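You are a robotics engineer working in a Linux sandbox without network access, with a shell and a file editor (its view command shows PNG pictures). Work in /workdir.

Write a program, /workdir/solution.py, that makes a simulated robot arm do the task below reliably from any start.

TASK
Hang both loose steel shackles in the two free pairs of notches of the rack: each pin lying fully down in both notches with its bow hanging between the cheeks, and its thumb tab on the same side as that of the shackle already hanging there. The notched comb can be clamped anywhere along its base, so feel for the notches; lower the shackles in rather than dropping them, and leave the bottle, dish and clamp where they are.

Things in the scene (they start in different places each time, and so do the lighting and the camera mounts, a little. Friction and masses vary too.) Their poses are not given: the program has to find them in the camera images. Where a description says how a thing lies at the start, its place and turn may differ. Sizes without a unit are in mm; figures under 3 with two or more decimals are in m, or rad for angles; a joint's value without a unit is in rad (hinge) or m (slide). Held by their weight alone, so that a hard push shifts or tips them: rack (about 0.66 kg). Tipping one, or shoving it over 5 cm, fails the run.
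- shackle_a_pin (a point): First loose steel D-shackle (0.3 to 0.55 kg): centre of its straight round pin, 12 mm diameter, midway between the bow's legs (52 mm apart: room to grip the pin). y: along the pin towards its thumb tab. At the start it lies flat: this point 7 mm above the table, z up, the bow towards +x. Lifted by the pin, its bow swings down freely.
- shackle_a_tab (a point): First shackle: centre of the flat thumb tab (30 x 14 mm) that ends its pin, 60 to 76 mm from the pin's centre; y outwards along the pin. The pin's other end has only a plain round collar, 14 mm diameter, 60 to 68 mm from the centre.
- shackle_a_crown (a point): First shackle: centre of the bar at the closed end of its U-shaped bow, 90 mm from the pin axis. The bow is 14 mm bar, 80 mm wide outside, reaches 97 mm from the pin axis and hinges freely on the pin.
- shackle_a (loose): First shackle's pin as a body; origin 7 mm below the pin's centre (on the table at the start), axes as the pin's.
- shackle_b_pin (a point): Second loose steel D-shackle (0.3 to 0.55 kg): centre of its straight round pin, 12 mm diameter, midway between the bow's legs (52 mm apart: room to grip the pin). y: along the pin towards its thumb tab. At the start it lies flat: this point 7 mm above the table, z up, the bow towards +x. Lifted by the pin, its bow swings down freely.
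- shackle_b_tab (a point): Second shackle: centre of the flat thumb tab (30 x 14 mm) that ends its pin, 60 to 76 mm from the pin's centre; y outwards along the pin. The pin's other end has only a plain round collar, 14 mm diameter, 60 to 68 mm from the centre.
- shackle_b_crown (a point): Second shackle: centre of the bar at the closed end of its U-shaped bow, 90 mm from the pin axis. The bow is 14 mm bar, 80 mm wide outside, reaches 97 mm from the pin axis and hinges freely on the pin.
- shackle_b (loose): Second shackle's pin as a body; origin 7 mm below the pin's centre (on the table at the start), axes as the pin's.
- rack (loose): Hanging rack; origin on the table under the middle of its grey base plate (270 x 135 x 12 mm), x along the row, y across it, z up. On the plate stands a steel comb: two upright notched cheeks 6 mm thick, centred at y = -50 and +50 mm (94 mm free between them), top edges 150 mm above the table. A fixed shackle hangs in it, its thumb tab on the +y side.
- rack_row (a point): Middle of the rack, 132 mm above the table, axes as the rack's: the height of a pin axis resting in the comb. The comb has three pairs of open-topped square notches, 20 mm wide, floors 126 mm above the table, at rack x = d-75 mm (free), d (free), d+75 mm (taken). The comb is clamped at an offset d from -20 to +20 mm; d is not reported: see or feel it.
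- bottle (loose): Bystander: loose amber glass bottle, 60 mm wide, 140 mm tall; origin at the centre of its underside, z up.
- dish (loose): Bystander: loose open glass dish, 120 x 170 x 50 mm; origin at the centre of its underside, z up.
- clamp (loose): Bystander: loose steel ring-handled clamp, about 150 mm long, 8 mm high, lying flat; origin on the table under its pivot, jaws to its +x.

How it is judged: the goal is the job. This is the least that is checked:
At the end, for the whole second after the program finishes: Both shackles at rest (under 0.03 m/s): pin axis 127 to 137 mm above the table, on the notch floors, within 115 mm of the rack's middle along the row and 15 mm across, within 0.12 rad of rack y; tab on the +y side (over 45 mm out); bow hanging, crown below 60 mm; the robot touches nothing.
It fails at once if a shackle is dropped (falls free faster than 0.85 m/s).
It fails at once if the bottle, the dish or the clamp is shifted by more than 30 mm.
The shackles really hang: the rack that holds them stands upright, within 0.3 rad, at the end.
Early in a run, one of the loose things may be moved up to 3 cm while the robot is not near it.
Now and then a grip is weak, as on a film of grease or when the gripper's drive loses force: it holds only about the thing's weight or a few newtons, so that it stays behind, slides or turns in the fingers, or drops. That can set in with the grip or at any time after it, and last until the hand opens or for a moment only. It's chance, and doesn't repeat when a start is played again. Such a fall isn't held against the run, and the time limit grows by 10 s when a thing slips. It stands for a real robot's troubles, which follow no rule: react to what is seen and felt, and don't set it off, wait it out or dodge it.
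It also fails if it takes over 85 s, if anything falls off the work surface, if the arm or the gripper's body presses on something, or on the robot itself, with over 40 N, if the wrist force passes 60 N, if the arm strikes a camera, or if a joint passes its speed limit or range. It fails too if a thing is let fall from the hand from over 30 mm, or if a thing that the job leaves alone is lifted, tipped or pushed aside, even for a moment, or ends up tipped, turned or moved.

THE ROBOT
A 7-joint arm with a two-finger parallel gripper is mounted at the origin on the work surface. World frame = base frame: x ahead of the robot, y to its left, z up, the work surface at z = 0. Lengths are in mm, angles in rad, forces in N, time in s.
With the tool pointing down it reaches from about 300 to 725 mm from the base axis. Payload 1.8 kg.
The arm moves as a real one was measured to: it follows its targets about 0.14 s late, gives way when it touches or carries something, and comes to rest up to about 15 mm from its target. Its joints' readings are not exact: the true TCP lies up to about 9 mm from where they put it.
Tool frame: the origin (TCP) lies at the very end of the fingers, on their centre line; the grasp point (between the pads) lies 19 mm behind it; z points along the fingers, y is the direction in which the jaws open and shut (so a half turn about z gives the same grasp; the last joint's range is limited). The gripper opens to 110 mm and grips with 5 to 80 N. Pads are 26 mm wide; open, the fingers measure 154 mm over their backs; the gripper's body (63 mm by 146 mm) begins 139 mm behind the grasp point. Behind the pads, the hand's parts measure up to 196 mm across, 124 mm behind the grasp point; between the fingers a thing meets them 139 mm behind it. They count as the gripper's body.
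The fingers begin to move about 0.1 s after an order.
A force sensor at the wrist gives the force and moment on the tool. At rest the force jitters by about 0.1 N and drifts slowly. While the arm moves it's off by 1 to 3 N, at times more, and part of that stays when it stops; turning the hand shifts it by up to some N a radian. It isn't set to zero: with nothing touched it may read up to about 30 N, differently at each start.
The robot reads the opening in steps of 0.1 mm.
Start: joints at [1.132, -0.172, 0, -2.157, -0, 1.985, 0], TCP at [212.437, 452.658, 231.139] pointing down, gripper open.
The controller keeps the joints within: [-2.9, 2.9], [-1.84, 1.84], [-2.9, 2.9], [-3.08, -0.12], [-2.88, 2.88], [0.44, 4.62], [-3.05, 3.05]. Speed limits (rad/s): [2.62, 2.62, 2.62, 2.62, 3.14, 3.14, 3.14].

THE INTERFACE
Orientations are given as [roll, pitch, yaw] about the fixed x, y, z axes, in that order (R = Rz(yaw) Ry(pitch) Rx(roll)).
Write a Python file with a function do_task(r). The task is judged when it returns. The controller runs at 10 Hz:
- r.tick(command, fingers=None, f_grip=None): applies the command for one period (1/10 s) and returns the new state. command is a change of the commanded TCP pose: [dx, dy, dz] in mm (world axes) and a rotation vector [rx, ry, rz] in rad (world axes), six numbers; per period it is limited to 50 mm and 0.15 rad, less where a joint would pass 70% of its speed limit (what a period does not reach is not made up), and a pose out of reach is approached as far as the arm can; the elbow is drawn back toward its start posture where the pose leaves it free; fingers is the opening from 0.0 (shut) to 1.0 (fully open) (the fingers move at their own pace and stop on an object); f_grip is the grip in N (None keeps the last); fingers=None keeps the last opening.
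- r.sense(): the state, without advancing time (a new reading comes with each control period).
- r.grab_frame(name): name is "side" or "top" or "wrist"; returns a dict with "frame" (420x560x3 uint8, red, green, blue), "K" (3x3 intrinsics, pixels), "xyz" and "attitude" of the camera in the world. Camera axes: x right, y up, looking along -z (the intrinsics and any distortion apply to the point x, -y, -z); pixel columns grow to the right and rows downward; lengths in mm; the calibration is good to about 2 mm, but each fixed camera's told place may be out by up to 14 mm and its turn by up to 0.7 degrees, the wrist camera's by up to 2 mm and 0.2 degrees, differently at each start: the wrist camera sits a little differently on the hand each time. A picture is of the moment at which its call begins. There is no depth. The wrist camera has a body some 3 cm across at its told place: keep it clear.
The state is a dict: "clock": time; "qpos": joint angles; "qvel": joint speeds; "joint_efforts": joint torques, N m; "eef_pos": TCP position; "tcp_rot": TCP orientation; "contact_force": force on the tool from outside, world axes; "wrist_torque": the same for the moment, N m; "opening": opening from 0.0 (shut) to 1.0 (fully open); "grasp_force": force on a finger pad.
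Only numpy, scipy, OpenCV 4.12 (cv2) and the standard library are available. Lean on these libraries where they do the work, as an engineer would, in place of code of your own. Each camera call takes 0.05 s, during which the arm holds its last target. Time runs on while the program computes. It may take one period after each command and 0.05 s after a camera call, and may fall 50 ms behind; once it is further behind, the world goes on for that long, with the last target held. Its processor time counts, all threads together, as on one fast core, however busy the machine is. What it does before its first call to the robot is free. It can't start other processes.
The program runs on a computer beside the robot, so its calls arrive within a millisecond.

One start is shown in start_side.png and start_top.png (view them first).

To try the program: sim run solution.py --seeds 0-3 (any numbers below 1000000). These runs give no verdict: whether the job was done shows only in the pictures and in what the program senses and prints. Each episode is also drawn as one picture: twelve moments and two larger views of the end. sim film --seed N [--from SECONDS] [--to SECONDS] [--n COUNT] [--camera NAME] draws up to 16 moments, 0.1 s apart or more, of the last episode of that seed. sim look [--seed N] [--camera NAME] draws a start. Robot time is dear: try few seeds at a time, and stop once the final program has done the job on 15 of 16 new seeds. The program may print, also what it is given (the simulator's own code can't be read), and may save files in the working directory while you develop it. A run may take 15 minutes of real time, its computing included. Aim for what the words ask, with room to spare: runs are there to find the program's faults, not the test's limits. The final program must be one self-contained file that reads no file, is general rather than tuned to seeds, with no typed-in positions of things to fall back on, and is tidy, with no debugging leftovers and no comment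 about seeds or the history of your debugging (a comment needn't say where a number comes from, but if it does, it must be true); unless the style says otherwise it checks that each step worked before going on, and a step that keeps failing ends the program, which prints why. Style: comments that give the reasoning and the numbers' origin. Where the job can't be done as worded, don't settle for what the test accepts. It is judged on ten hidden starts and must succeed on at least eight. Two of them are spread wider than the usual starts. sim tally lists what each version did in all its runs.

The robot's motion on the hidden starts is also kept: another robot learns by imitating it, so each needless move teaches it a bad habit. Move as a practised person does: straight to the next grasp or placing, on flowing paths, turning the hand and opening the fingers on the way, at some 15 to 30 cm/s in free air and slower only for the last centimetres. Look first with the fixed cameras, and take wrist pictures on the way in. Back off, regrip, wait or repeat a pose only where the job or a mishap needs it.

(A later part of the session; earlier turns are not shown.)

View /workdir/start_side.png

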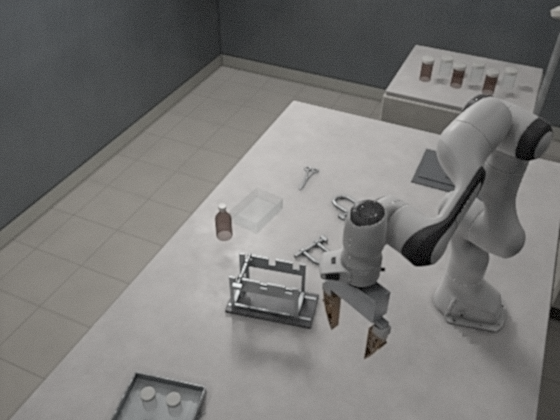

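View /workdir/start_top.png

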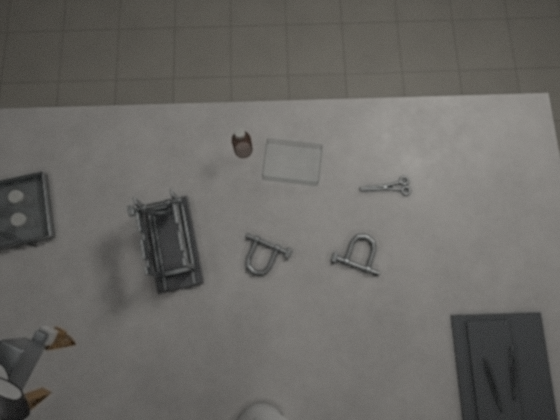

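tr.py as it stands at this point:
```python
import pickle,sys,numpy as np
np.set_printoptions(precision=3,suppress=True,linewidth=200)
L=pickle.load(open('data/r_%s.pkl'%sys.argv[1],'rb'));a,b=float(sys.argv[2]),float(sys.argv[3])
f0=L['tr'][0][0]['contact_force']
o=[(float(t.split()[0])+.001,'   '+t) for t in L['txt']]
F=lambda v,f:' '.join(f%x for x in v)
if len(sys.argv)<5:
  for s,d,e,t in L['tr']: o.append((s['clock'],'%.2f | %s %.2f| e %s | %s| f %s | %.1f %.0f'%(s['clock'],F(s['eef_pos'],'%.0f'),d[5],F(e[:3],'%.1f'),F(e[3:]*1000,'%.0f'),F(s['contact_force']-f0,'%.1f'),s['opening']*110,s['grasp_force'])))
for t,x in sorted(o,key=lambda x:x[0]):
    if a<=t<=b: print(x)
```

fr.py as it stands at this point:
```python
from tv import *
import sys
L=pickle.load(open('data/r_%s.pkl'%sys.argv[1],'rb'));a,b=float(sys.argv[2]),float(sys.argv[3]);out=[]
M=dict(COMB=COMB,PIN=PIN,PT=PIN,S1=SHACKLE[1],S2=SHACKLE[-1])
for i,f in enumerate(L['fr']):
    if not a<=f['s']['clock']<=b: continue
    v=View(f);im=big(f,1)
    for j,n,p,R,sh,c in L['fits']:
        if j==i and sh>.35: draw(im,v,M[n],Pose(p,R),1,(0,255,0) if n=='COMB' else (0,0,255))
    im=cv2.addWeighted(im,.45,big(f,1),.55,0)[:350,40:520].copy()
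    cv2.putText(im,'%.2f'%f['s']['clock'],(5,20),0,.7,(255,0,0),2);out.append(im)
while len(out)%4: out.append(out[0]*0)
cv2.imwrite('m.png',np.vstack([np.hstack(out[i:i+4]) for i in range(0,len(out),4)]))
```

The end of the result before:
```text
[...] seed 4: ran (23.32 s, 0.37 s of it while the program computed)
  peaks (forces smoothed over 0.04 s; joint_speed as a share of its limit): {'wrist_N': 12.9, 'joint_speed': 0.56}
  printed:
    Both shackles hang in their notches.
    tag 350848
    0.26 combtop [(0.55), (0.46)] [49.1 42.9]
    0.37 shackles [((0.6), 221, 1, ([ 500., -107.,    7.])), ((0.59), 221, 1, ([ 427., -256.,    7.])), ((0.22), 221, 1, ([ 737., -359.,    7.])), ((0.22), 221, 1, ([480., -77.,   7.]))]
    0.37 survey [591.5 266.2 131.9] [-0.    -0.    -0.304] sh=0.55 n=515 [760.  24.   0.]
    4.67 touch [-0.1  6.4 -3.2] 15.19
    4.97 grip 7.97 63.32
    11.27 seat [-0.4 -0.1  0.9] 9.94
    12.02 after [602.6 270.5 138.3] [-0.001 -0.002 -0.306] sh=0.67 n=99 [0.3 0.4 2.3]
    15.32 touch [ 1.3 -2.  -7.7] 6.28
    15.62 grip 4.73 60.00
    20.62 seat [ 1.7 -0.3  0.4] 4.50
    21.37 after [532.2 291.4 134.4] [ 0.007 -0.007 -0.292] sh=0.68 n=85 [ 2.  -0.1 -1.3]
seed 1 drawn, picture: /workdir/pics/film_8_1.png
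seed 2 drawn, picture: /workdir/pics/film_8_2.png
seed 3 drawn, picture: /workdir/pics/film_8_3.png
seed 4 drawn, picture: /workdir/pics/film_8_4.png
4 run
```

```bash
cd /workdir; python3 tr.py 350848 2.8 5.8;python3 tr.py 350848 15 16.5; python3 tr.py 332518 8 11.3;  python3 tr.py 337350 18.5 21.7; python3 fr.py 337350 12 30
```

View /workdir/m.png

View /workdir/pics/film_8_1.png

```text
2.87 | 363 -71 232 1.51| e 10.1 -5.7 -3.2 | -28 26 -5| f -0.7 -0.6 -0.4 | 110.0 0
2.97 | 373 -95 227 1.53| e 8.0 -7.6 -4.2 | -27 30 -5| f -0.8 3.6 1.0 | 110.0 0
3.07 | 383 -120 217 1.55| e 5.5 -8.7 -4.2 | -22 29 -6| f 0.1 -0.7 -0.5 | 110.0 0
   3.12 shackle [ 434.7 -261.7   10.1] [-0.    0.   -3.07] sh=0.51 n=105 210
3.22 | 395 -157 196 1.57| e 5.2 -10.5 -5.1 | -0 17 -3| f 0.8 1.2 1.4 | 110.0 0
3.32 | 405 -179 179 1.59| e 3.1 -14.5 -5.5 | -1 15 -9| f 1.7 -0.2 1.5 | 110.0 0
3.42 | 416 -203 162 1.61| e 3.5 -17.3 -3.4 | -10 14 -7| f 2.2 -1.4 -0.3 | 84.2 0
   3.47 shackle [ 442.4 -261.4    8. ] [-0.     0.002 -3.049] sh=0.52 n=191 152
3.57 | 425 -236 139 1.63| e 5.4 -12.6 -4.1 | 2 1 2| f 1.2 -2.1 1.3 | 46.5 0
3.67 | 433 -247 123 1.64| e 0.7 -11.1 -5.4 | 7 -0 -2| f -0.9 -1.5 -0.6 | 44.3 0
3.77 | 439 -253 105 1.65| e -0.9 -8.5 -5.3 | 13 -4 -1| f 0.3 -0.6 0.6 | 44.0 0
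   3.82 shackle [ 442.7 -262.3    8.2] [ 0.001  0.003 -3.059] sh=0.63 n=188 97
3.92 | 442 -258 78 1.66| e -0.0 -3.7 -4.9 | 26 -19 1| f -1.1 -0.0 -1.1 | 44.0 0
4.02 | 445 -259 61 1.66| e -2.2 -2.3 -4.9 | 26 -21 0| f 1.0 -0.5 -0.9 | 44.0 0
4.12 | 445 -262 44 1.66| e -2.5 0.3 -4.1 | 26 -23 -2| f 0.7 -0.2 -1.8 | 44.0 0
   4.17 shackle [ 442.7 -262.6    6.2] [ 0.002  0.007 -3.06 ] sh=0.62 n=167 36
4.27 | 442 -267 25 1.65| e 0.7 5.1 -2.6 | 25 -29 -4| f -0.1 -0.6 -2.1 | 44.0 0
4.37 | 442 -269 16 1.65| e 1.2 6.7 -1.6 | 21 -27 -2| f 0.0 -0.1 -1.2 | 44.0 0
4.47 | 442 -269 9 1.65| e 0.7 7.1 -1.0 | 16 -22 -1| f -0.1 -0.3 -0.8 | 44.0 0
4.57 | 443 -269 5 1.65| e -0.1 6.4 -0.8 | 11 -17 -1| f 0.1 0.5 -0.6 | 44.0 0
4.67 | 443 -269 3 1.65| e -0.6 6.4 -2.1 | 7 -12 -1| f -4.5 1.2 14.2 | 44.0 8
   4.67 touch [-0.1  6.4 -3.2] 15.19
4.77 | 443 -269 3 1.65| e -0.8 6.5 -0.4 | 2 -8 1| f -3.5 -0.1 8.5 | 44.0 4
4.87 | 446 -269 4 1.65| e -3.2 6.3 -0.6 | 1 -1 0| f 0.6 0.6 4.3 | 18.1 2
4.97 | 448 -269 3 1.65| e -5.6 5.9 -0.4 | 1 5 -1| f -3.2 -1.0 7.9 | 8.0 63
   4.97 grip 7.97 63.32
5.07 | 448 -269 4 1.65| e -5.5 6.2 -0.6 | -2 8 1| f -1.7 -0.1 3.1 | 8.0 62
5.17 | 448 -268 4 1.65| e -5.6 5.8 -0.6 | -3 8 -4| f 0.1 -0.5 -0.3 | 4.5 61
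5.27 | 448 -268 4 1.65| e -5.6 5.3 0.5 | -1 5 -11| f 0.9 -1.1 -2.2 | 4.5 60
5.37 | 447 -267 6 1.65| e -4.6 4.1 3.8 | 2 -1 -13| f -0.4 -0.3 -3.8 | 4.5 60
5.47 | 446 -265 12 1.65| e -2.9 2.3 7.6 | 3 -9 -13| f -0.3 -1.1 -4.6 | 4.5 60
5.57 | 444 -263 24 1.65| e -1.1 0.2 10.2 | 1 -14 -11| f 0.7 0.2 -3.2 | 4.5 60
5.67 | 442 -260 42 1.65| e 0.6 -2.3 10.9 | -4 -13 -8| f 0.5 -1.2 -3.0 | 4.5 60
5.77 | 441 -258 63 1.65| e 1.8 -4.5 9.6 | -10 -8 -5| f -0.1 -1.1 -2.5 | 4.5 60
15.02 | 509 -96 7 -0.93| e -0.8 1.0 -0.7 | 1 -4 -2| f 0.3 0.4 -0.2 | 44.0 0
15.12 | 510 -96 6 -0.93| e -1.6 1.1 -2.3 | 0 -1 -1| f 0.4 0.9 0.0 | 44.0 0
15.22 | 510 -96 4 -0.93| e -1.9 0.8 -3.2 | -0 1 -0| f -0.0 0.5 1.9 | 44.0 1
15.32 | 510 -96 3 -0.93| e -2.2 0.8 -5.4 | -1 3 0| f -0.8 0.5 6.2 | 44.0 3
   15.32 touch [ 1.3 -2.  -7.7] 6.28
15.42 | 510 -96 3 -0.93| e -2.2 0.9 0.1 | -2 3 1| f -1.3 0.5 6.9 | 44.0 3
15.52 | 511 -96 3 -0.93| e -2.7 0.7 -0.4 | -2 4 1| f -1.4 1.0 3.5 | 18.2 2
15.62 | 512 -95 4 -0.93| e -3.6 -0.1 -0.6 | -4 7 1| f 1.0 -0.6 1.4 | 4.7 60
   15.62 grip 4.73 60.00
15.72 | 512 -95 4 -0.93| e -3.6 -0.1 -0.5 | -4 7 2| f 0.9 -0.0 2.1 | 4.6 60
15.82 | 512 -95 4 -0.93| e -3.8 -0.1 -0.7 | -5 8 2| f 0.1 0.3 -0.1 | 4.6 60
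15.92 | 512 -95 4 -0.93| e -3.7 -0.1 0.3 | -6 8 3| f 1.2 0.0 -2.3 | 4.5 60
16.02 | 510 -94 6 -0.93| e -2.3 -1.1 3.6 | -8 4 2| f 0.3 -0.4 -4.0 | 4.5 60
16.12 | 508 -92 12 -0.93| e -0.2 -2.8 7.5 | -12 -2 1| f 1.2 0.7 -4.8 | 4.5 60
16.22 | 507 -91 25 -0.93| e 0.6 -4.2 9.6 | -15 -7 -4| f 0.3 1.0 -4.6 | 4.5 60
16.32 | 508 -90 44 -0.93| e 0.0 -4.8 9.1 | -16 -7 -11| f 0.9 0.7 -4.2 | 4.5 60
16.42 | 509 -90 66 -0.93| e -1.1 -4.6 6.7 | -16 -4 -15| f 0.8 1.8 -3.5 | 4.5 60
8.05 | 615 282 266 -1.17| e 8.0 3.0 -0.2 | -6 -9 -58| f -2.2 3.2 -5.4 | 8.0 60
8.15 | 624 291 265 -1.23| e 3.0 1.3 0.9 | -5 -6 -36| f 0.1 0.6 -3.9 | 8.0 60
   8.20 held [ 0.5 -2.3 -6.6] [-3.125 -0.    -1.572] sh=0.55 n=42
   8.20 comb [630.5 296.7 138.2] [ 0.004 -0.016  0.317] sh=0.63 n=283 [624. 291. 265.]
8.30 | 632 297 262 -1.26| e -4.2 -0.3 3.1 | -3 -3 -18| f -0.9 2.4 -3.1 | 8.0 60
8.40 | 633 296 258 -1.26| e -5.2 0.3 3.1 | 0 -6 -9| f -0.8 0.7 -4.2 | 8.0 60
8.50 | 634 296 253 -1.26| e -6.2 1.0 0.6 | 3 -9 -3| f -0.8 0.7 -3.9 | 8.0 60
   8.55 held [-0.2  6.5 -6.6] [-3.125 -0.001 -1.56 ] sh=0.44 n=55
   8.55 comb [630.5 296.5 138.6] [ 0.004 -0.018  0.317] sh=0.67 n=271 [634. 296. 253.]
8.65 | 636 296 241 -1.26| e -8.0 0.3 -4.8 | 2 -6 2| f -1.7 0.8 -3.1 | 8.0 60
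8.75 | 638 298 229 -1.26| e -9.6 -1.3 -5.1 | 0 -2 4| f -0.1 0.7 -3.5 | 8.0 60
8.85 | 638 299 213 -1.26| e -9.5 -2.6 -1.8 | 0 -0 4| f -0.4 -0.2 -4.1 | 8.0 60
   8.90 held [ 1.2  6.6 -6.6] [-3.126 -0.    -1.563] sh=0.51 n=55
   8.90 comb [630.4 296.3 138.3] [ 0.004 -0.018  0.317] sh=0.73 n=250 [638. 299. 213.]
9.00 | 635 299 190 -1.26| e -6.5 -2.8 1.6 | 2 -4 3| f -1.4 0.3 -5.2 | 8.0 60
9.10 | 633 299 178 -1.26| e -4.9 -2.6 1.8 | 2 -4 2| f -1.3 0.3 -5.1 | 8.0 60
9.20 | 632 298 168 -1.25| e 0.3 -0.4 1.5 | 3 -5 7| f -0.7 1.1 -4.4 | 8.0 60
   9.25 held [ 1.8  6.6 -6.7] [-3.13  -0.    -1.563] sh=0.44 n=55
   9.25 comb [630.3 296.2 138.1] [ 0.005 -0.015  0.316] sh=0.71 n=258 [632. 298. 168.]
9.35 | 631 297 160 -1.25| e 5.2 2.0 -0.5 | 3 -4 12| f -1.5 0.3 -4.6 | 8.0 60
9.45 | 631 297 157 -1.25| e 4.8 2.2 -1.5 | 2 -2 12| f -1.3 1.1 -4.5 | 8.0 60
9.55 | 632 297 154 -1.25| e 4.5 2.2 -2.2 | 2 -0 12| f -0.9 1.2 -4.1 | 8.0 60
9.65 | 632 297 152 -1.25| e 4.2 2.1 -3.2 | 1 1 12| f -1.0 0.4 -4.3 | 8.0 60
9.75 | 632 297 150 -1.25| e 4.5 2.1 -3.8 | 2 -1 12| f -1.9 0.5 -3.5 | 8.0 60
9.85 | 632 298 147 -1.25| e 4.6 1.8 -4.1 | 3 -2 11| f -2.2 0.3 -3.6 | 8.0 60
9.95 | 632 298 144 -1.25| e 4.6 1.6 -3.8 | 4 -4 11| f -2.6 0.3 -4.4 | 8.0 60
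10.05 | 632 298 140 -1.25| e 4.6 1.5 -3.4 | 5 -6 11| f -2.1 0.6 -3.3 | 8.0 60
10.15 | 632 298 137 -1.25| e 4.5 1.4 -2.9 | 5 -8 9| f -3.2 -0.0 -3.1 | 8.0 60
10.25 | 632 298 133 -1.25| e 4.4 1.6 -2.6 | 6 -9 7| f -3.4 -0.1 -3.5 | 8.0 60
10.35 | 633 298 131 -1.25| e 3.7 1.5 -2.7 | 5 -8 6| f -6.2 -1.0 6.4 | 8.0 60
   10.35 seat [-3.9 -0.2 -0.8] 10.65
10.45 | 634 298 131 -1.25| e 2.6 1.1 -0.3 | 4 -5 4| f -3.6 0.2 -1.9 | 8.0 60
10.55 | 638 300 132 -1.25| e -1.8 -0.5 -1.4 | -1 7 2| f -0.8 0.0 -0.6 | 32.6 0
10.65 | 642 301 133 -1.25| e -5.5 -1.6 -2.4 | -6 17 1| f -0.8 0.7 -0.4 | 42.6 0
10.75 | 642 301 133 -1.25| e -6.3 -1.5 -2.6 | -6 19 1| f -1.1 0.9 -0.6 | 43.9 0
10.85 | 643 301 135 -1.25| e -7.3 -1.9 -1.3 | -7 21 0| f -1.7 1.4 -0.6 | 44.0 0
10.95 | 643 301 140 -1.25| e -7.3 -2.1 1.9 | -6 19 -1| f -0.5 1.6 -0.5 | 44.0 0
11.05 | 642 301 153 -1.25| e -6.2 -1.8 4.9 | -3 14 -1| f -2.3 0.7 -0.2 | 44.0 0
   11.10 comb [632.2 296.7 138. ] [ 0.003 -0.015  0.319] sh=0.69 n=275 [642. 301. 153.]
   11.10 after [627.5 294.2 139.3] [0.012 0.01  0.322] sh=0.44 n=72 [-5.3 -0.9  1.4]
11.20 | 641 301 178 -1.25| e -5.0 -1.3 6.0 | -1 12 -1| f -1.3 1.4 0.6 | 44.0 0
11.30 | 640 299 194 -1.25| e -3.6 -0.2 3.8 | -0 11 -1| f -1.8 2.2 1.0 | 44.0 0
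18.53 | 585 273 264 -1.74| e 1.5 2.5 0.4 | -1 -3 -43| f -0.2 2.2 -5.9 | 8.0 60
18.63 | 587 281 263 -1.81| e 0.2 1.7 1.2 | -1 -3 -37| f -0.3 1.2 -4.3 | 8.0 60
18.73 | 590 285 262 -1.85| e -1.5 0.9 1.9 | -0 -3 -32| f 0.4 1.3 -4.0 | 8.0 60
   18.78 held [ 1.6 -7.6 -7. ] [-3.138  0.    -1.573] sh=0.45 n=55
   18.78 comb [660.6 266.3 137.2] [ 0.007 -0.009 -0.288] sh=0.65 n=328 [590. 285. 262.]
18.88 | 592 287 260 -1.86| e -3.1 1.0 1.2 | 2 -3 -22| f -0.4 0.2 -4.4 | 8.0 60
18.98 | 592 286 257 -1.86| e -3.5 2.1 -1.2 | 5 -7 -16| f -0.7 0.6 -3.9 | 8.0 60
19.08 | 593 285 251 -1.86| e -5.0 2.3 -4.0 | 5 -7 -10| f -0.5 -0.6 -3.6 | 8.0 60
   19.13 held [ 0.3  6.8 -6.9] [-3.137  0.    -1.569] sh=0.55 n=55
   19.13 comb [660.8 266.3 136.2] [ 0.007 -0.008 -0.288] sh=0.65 n=315 [593. 285. 251.]
19.23 | 595 286 235 -1.86| e -6.4 1.4 -6.3 | 5 -5 -4| f -0.7 -0.8 -2.8 | 8.0 60
19.33 | 595 287 221 -1.86| e -7.1 0.6 -5.5 | 4 -2 -3| f -1.0 0.2 -3.5 | 8.0 60
19.43 | 596 287 205 -1.86| e -4.4 -0.0 -3.1 | 4 -1 -1| f -1.1 1.0 -5.5 | 8.0 60
   19.48 held [-0.1  6.7 -6.9] [-3.137  0.    -1.569] sh=0.39 n=51
   19.48 comb [660.6 265.8 136.6] [ 0.011 -0.007 -0.286] sh=0.69 n=318 [596. 287. 205.]
19.58 | 596 285 184 -1.86| e -0.9 0.5 -1.3 | 6 -4 3| f -0.7 -0.2 -4.9 | 8.0 60
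19.68 | 597 285 172 -1.86| e -0.9 1.0 -0.9 | 5 -3 4| f -0.2 -0.5 -4.6 | 8.0 60
19.78 | 596 284 163 -1.86| e -0.3 1.1 -0.0 | 5 -2 5| f -0.6 -0.3 -4.3 | 8.0 60
19.88 | 595 284 157 -1.85| e 0.5 1.3 0.5 | 6 -1 5| f -1.7 0.6 -3.8 | 8.0 60
19.98 | 594 285 155 -1.85| e 1.2 0.7 -1.7 | 6 -1 4| f -2.5 0.0 -0.6 | 8.0 60
20.08 | 594 286 154 -1.85| e 1.8 -0.4 -4.1 | 6 -1 2| f -2.8 0.6 -0.6 | 8.0 60
20.18 | 592 286 152 -1.85| e 2.9 -1.2 -5.3 | 6 -1 0| f -2.7 1.5 -2.0 | 8.0 60
20.28 | 592 286 148 -1.85| e 3.7 -0.9 -4.8 | 7 -1 -0| f -2.1 1.0 -4.0 | 8.0 60
20.38 | 591 285 144 -1.85| e 4.0 0.5 -3.4 | 7 -1 1| f -2.5 0.8 -3.7 | 8.0 60
20.48 | 591 284 140 -1.85| e 4.3 1.8 -2.4 | 8 -2 3| f -2.9 1.6 -3.4 | 8.0 60
20.58 | 591 283 137 -1.85| e 4.4 2.5 -1.9 | 9 -3 4| f -3.3 1.1 -4.2 | 8.0 60
20.68 | 591 283 134 -1.85| e 4.4 2.4 -2.0 | 9 -4 4| f -3.2 1.6 -3.5 | 8.0 60
   20.78 seat [-3.5 -3.1  2.6] 5.85
20.78 | 591 283 132 -1.85| e 4.3 2.1 -3.1 | 8 -4 5| f -5.8 -0.4 2.3 | 8.0 60
20.88 | 591 283 132 -1.85| e 4.3 2.1 -0.0 | 7 -5 6| f -5.7 -0.4 2.9 | 8.0 60
20.98 | 596 284 133 -1.85| e -0.3 1.4 -1.0 | 2 7 8| f 0.3 0.1 0.6 | 32.6 0
21.08 | 601 284 134 -1.85| e -5.3 1.8 -2.1 | -3 18 12| f 0.0 0.6 0.5 | 42.6 0
21.18 | 602 283 134 -1.85| e -6.7 2.8 -2.3 | -3 21 14| f -1.0 -0.0 0.1 | 43.9 0
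21.28 | 603 283 136 -1.85| e -7.8 2.3 -1.2 | -4 23 13| f -0.8 0.7 -0.7 | 44.0 0
21.38 | 603 284 141 -1.85| e -7.9 1.2 2.2 | -2 20 11| f -0.7 0.6 -1.6 | 44.0 0
21.48 | 603 285 153 -1.85| e -7.4 0.3 5.7 | 1 15 8| f -0.6 0.3 -1.4 | 44.0 0
   21.53 comb [659.9 265.7 138.3] [ 0.011 -0.009 -0.285] sh=0.67 n=329 [603. 285. 153.]
   21.53 after [591.2 282.9 136. ] [-0.004  0.002 -0.282] sh=0.66 n=88 [ 4.2 -2.9 -1.7]
21.63 | 602 286 178 -1.85| e -6.6 -1.1 7.8 | 1 12 4| f -1.8 1.2 -0.4 | 44.0 0
```

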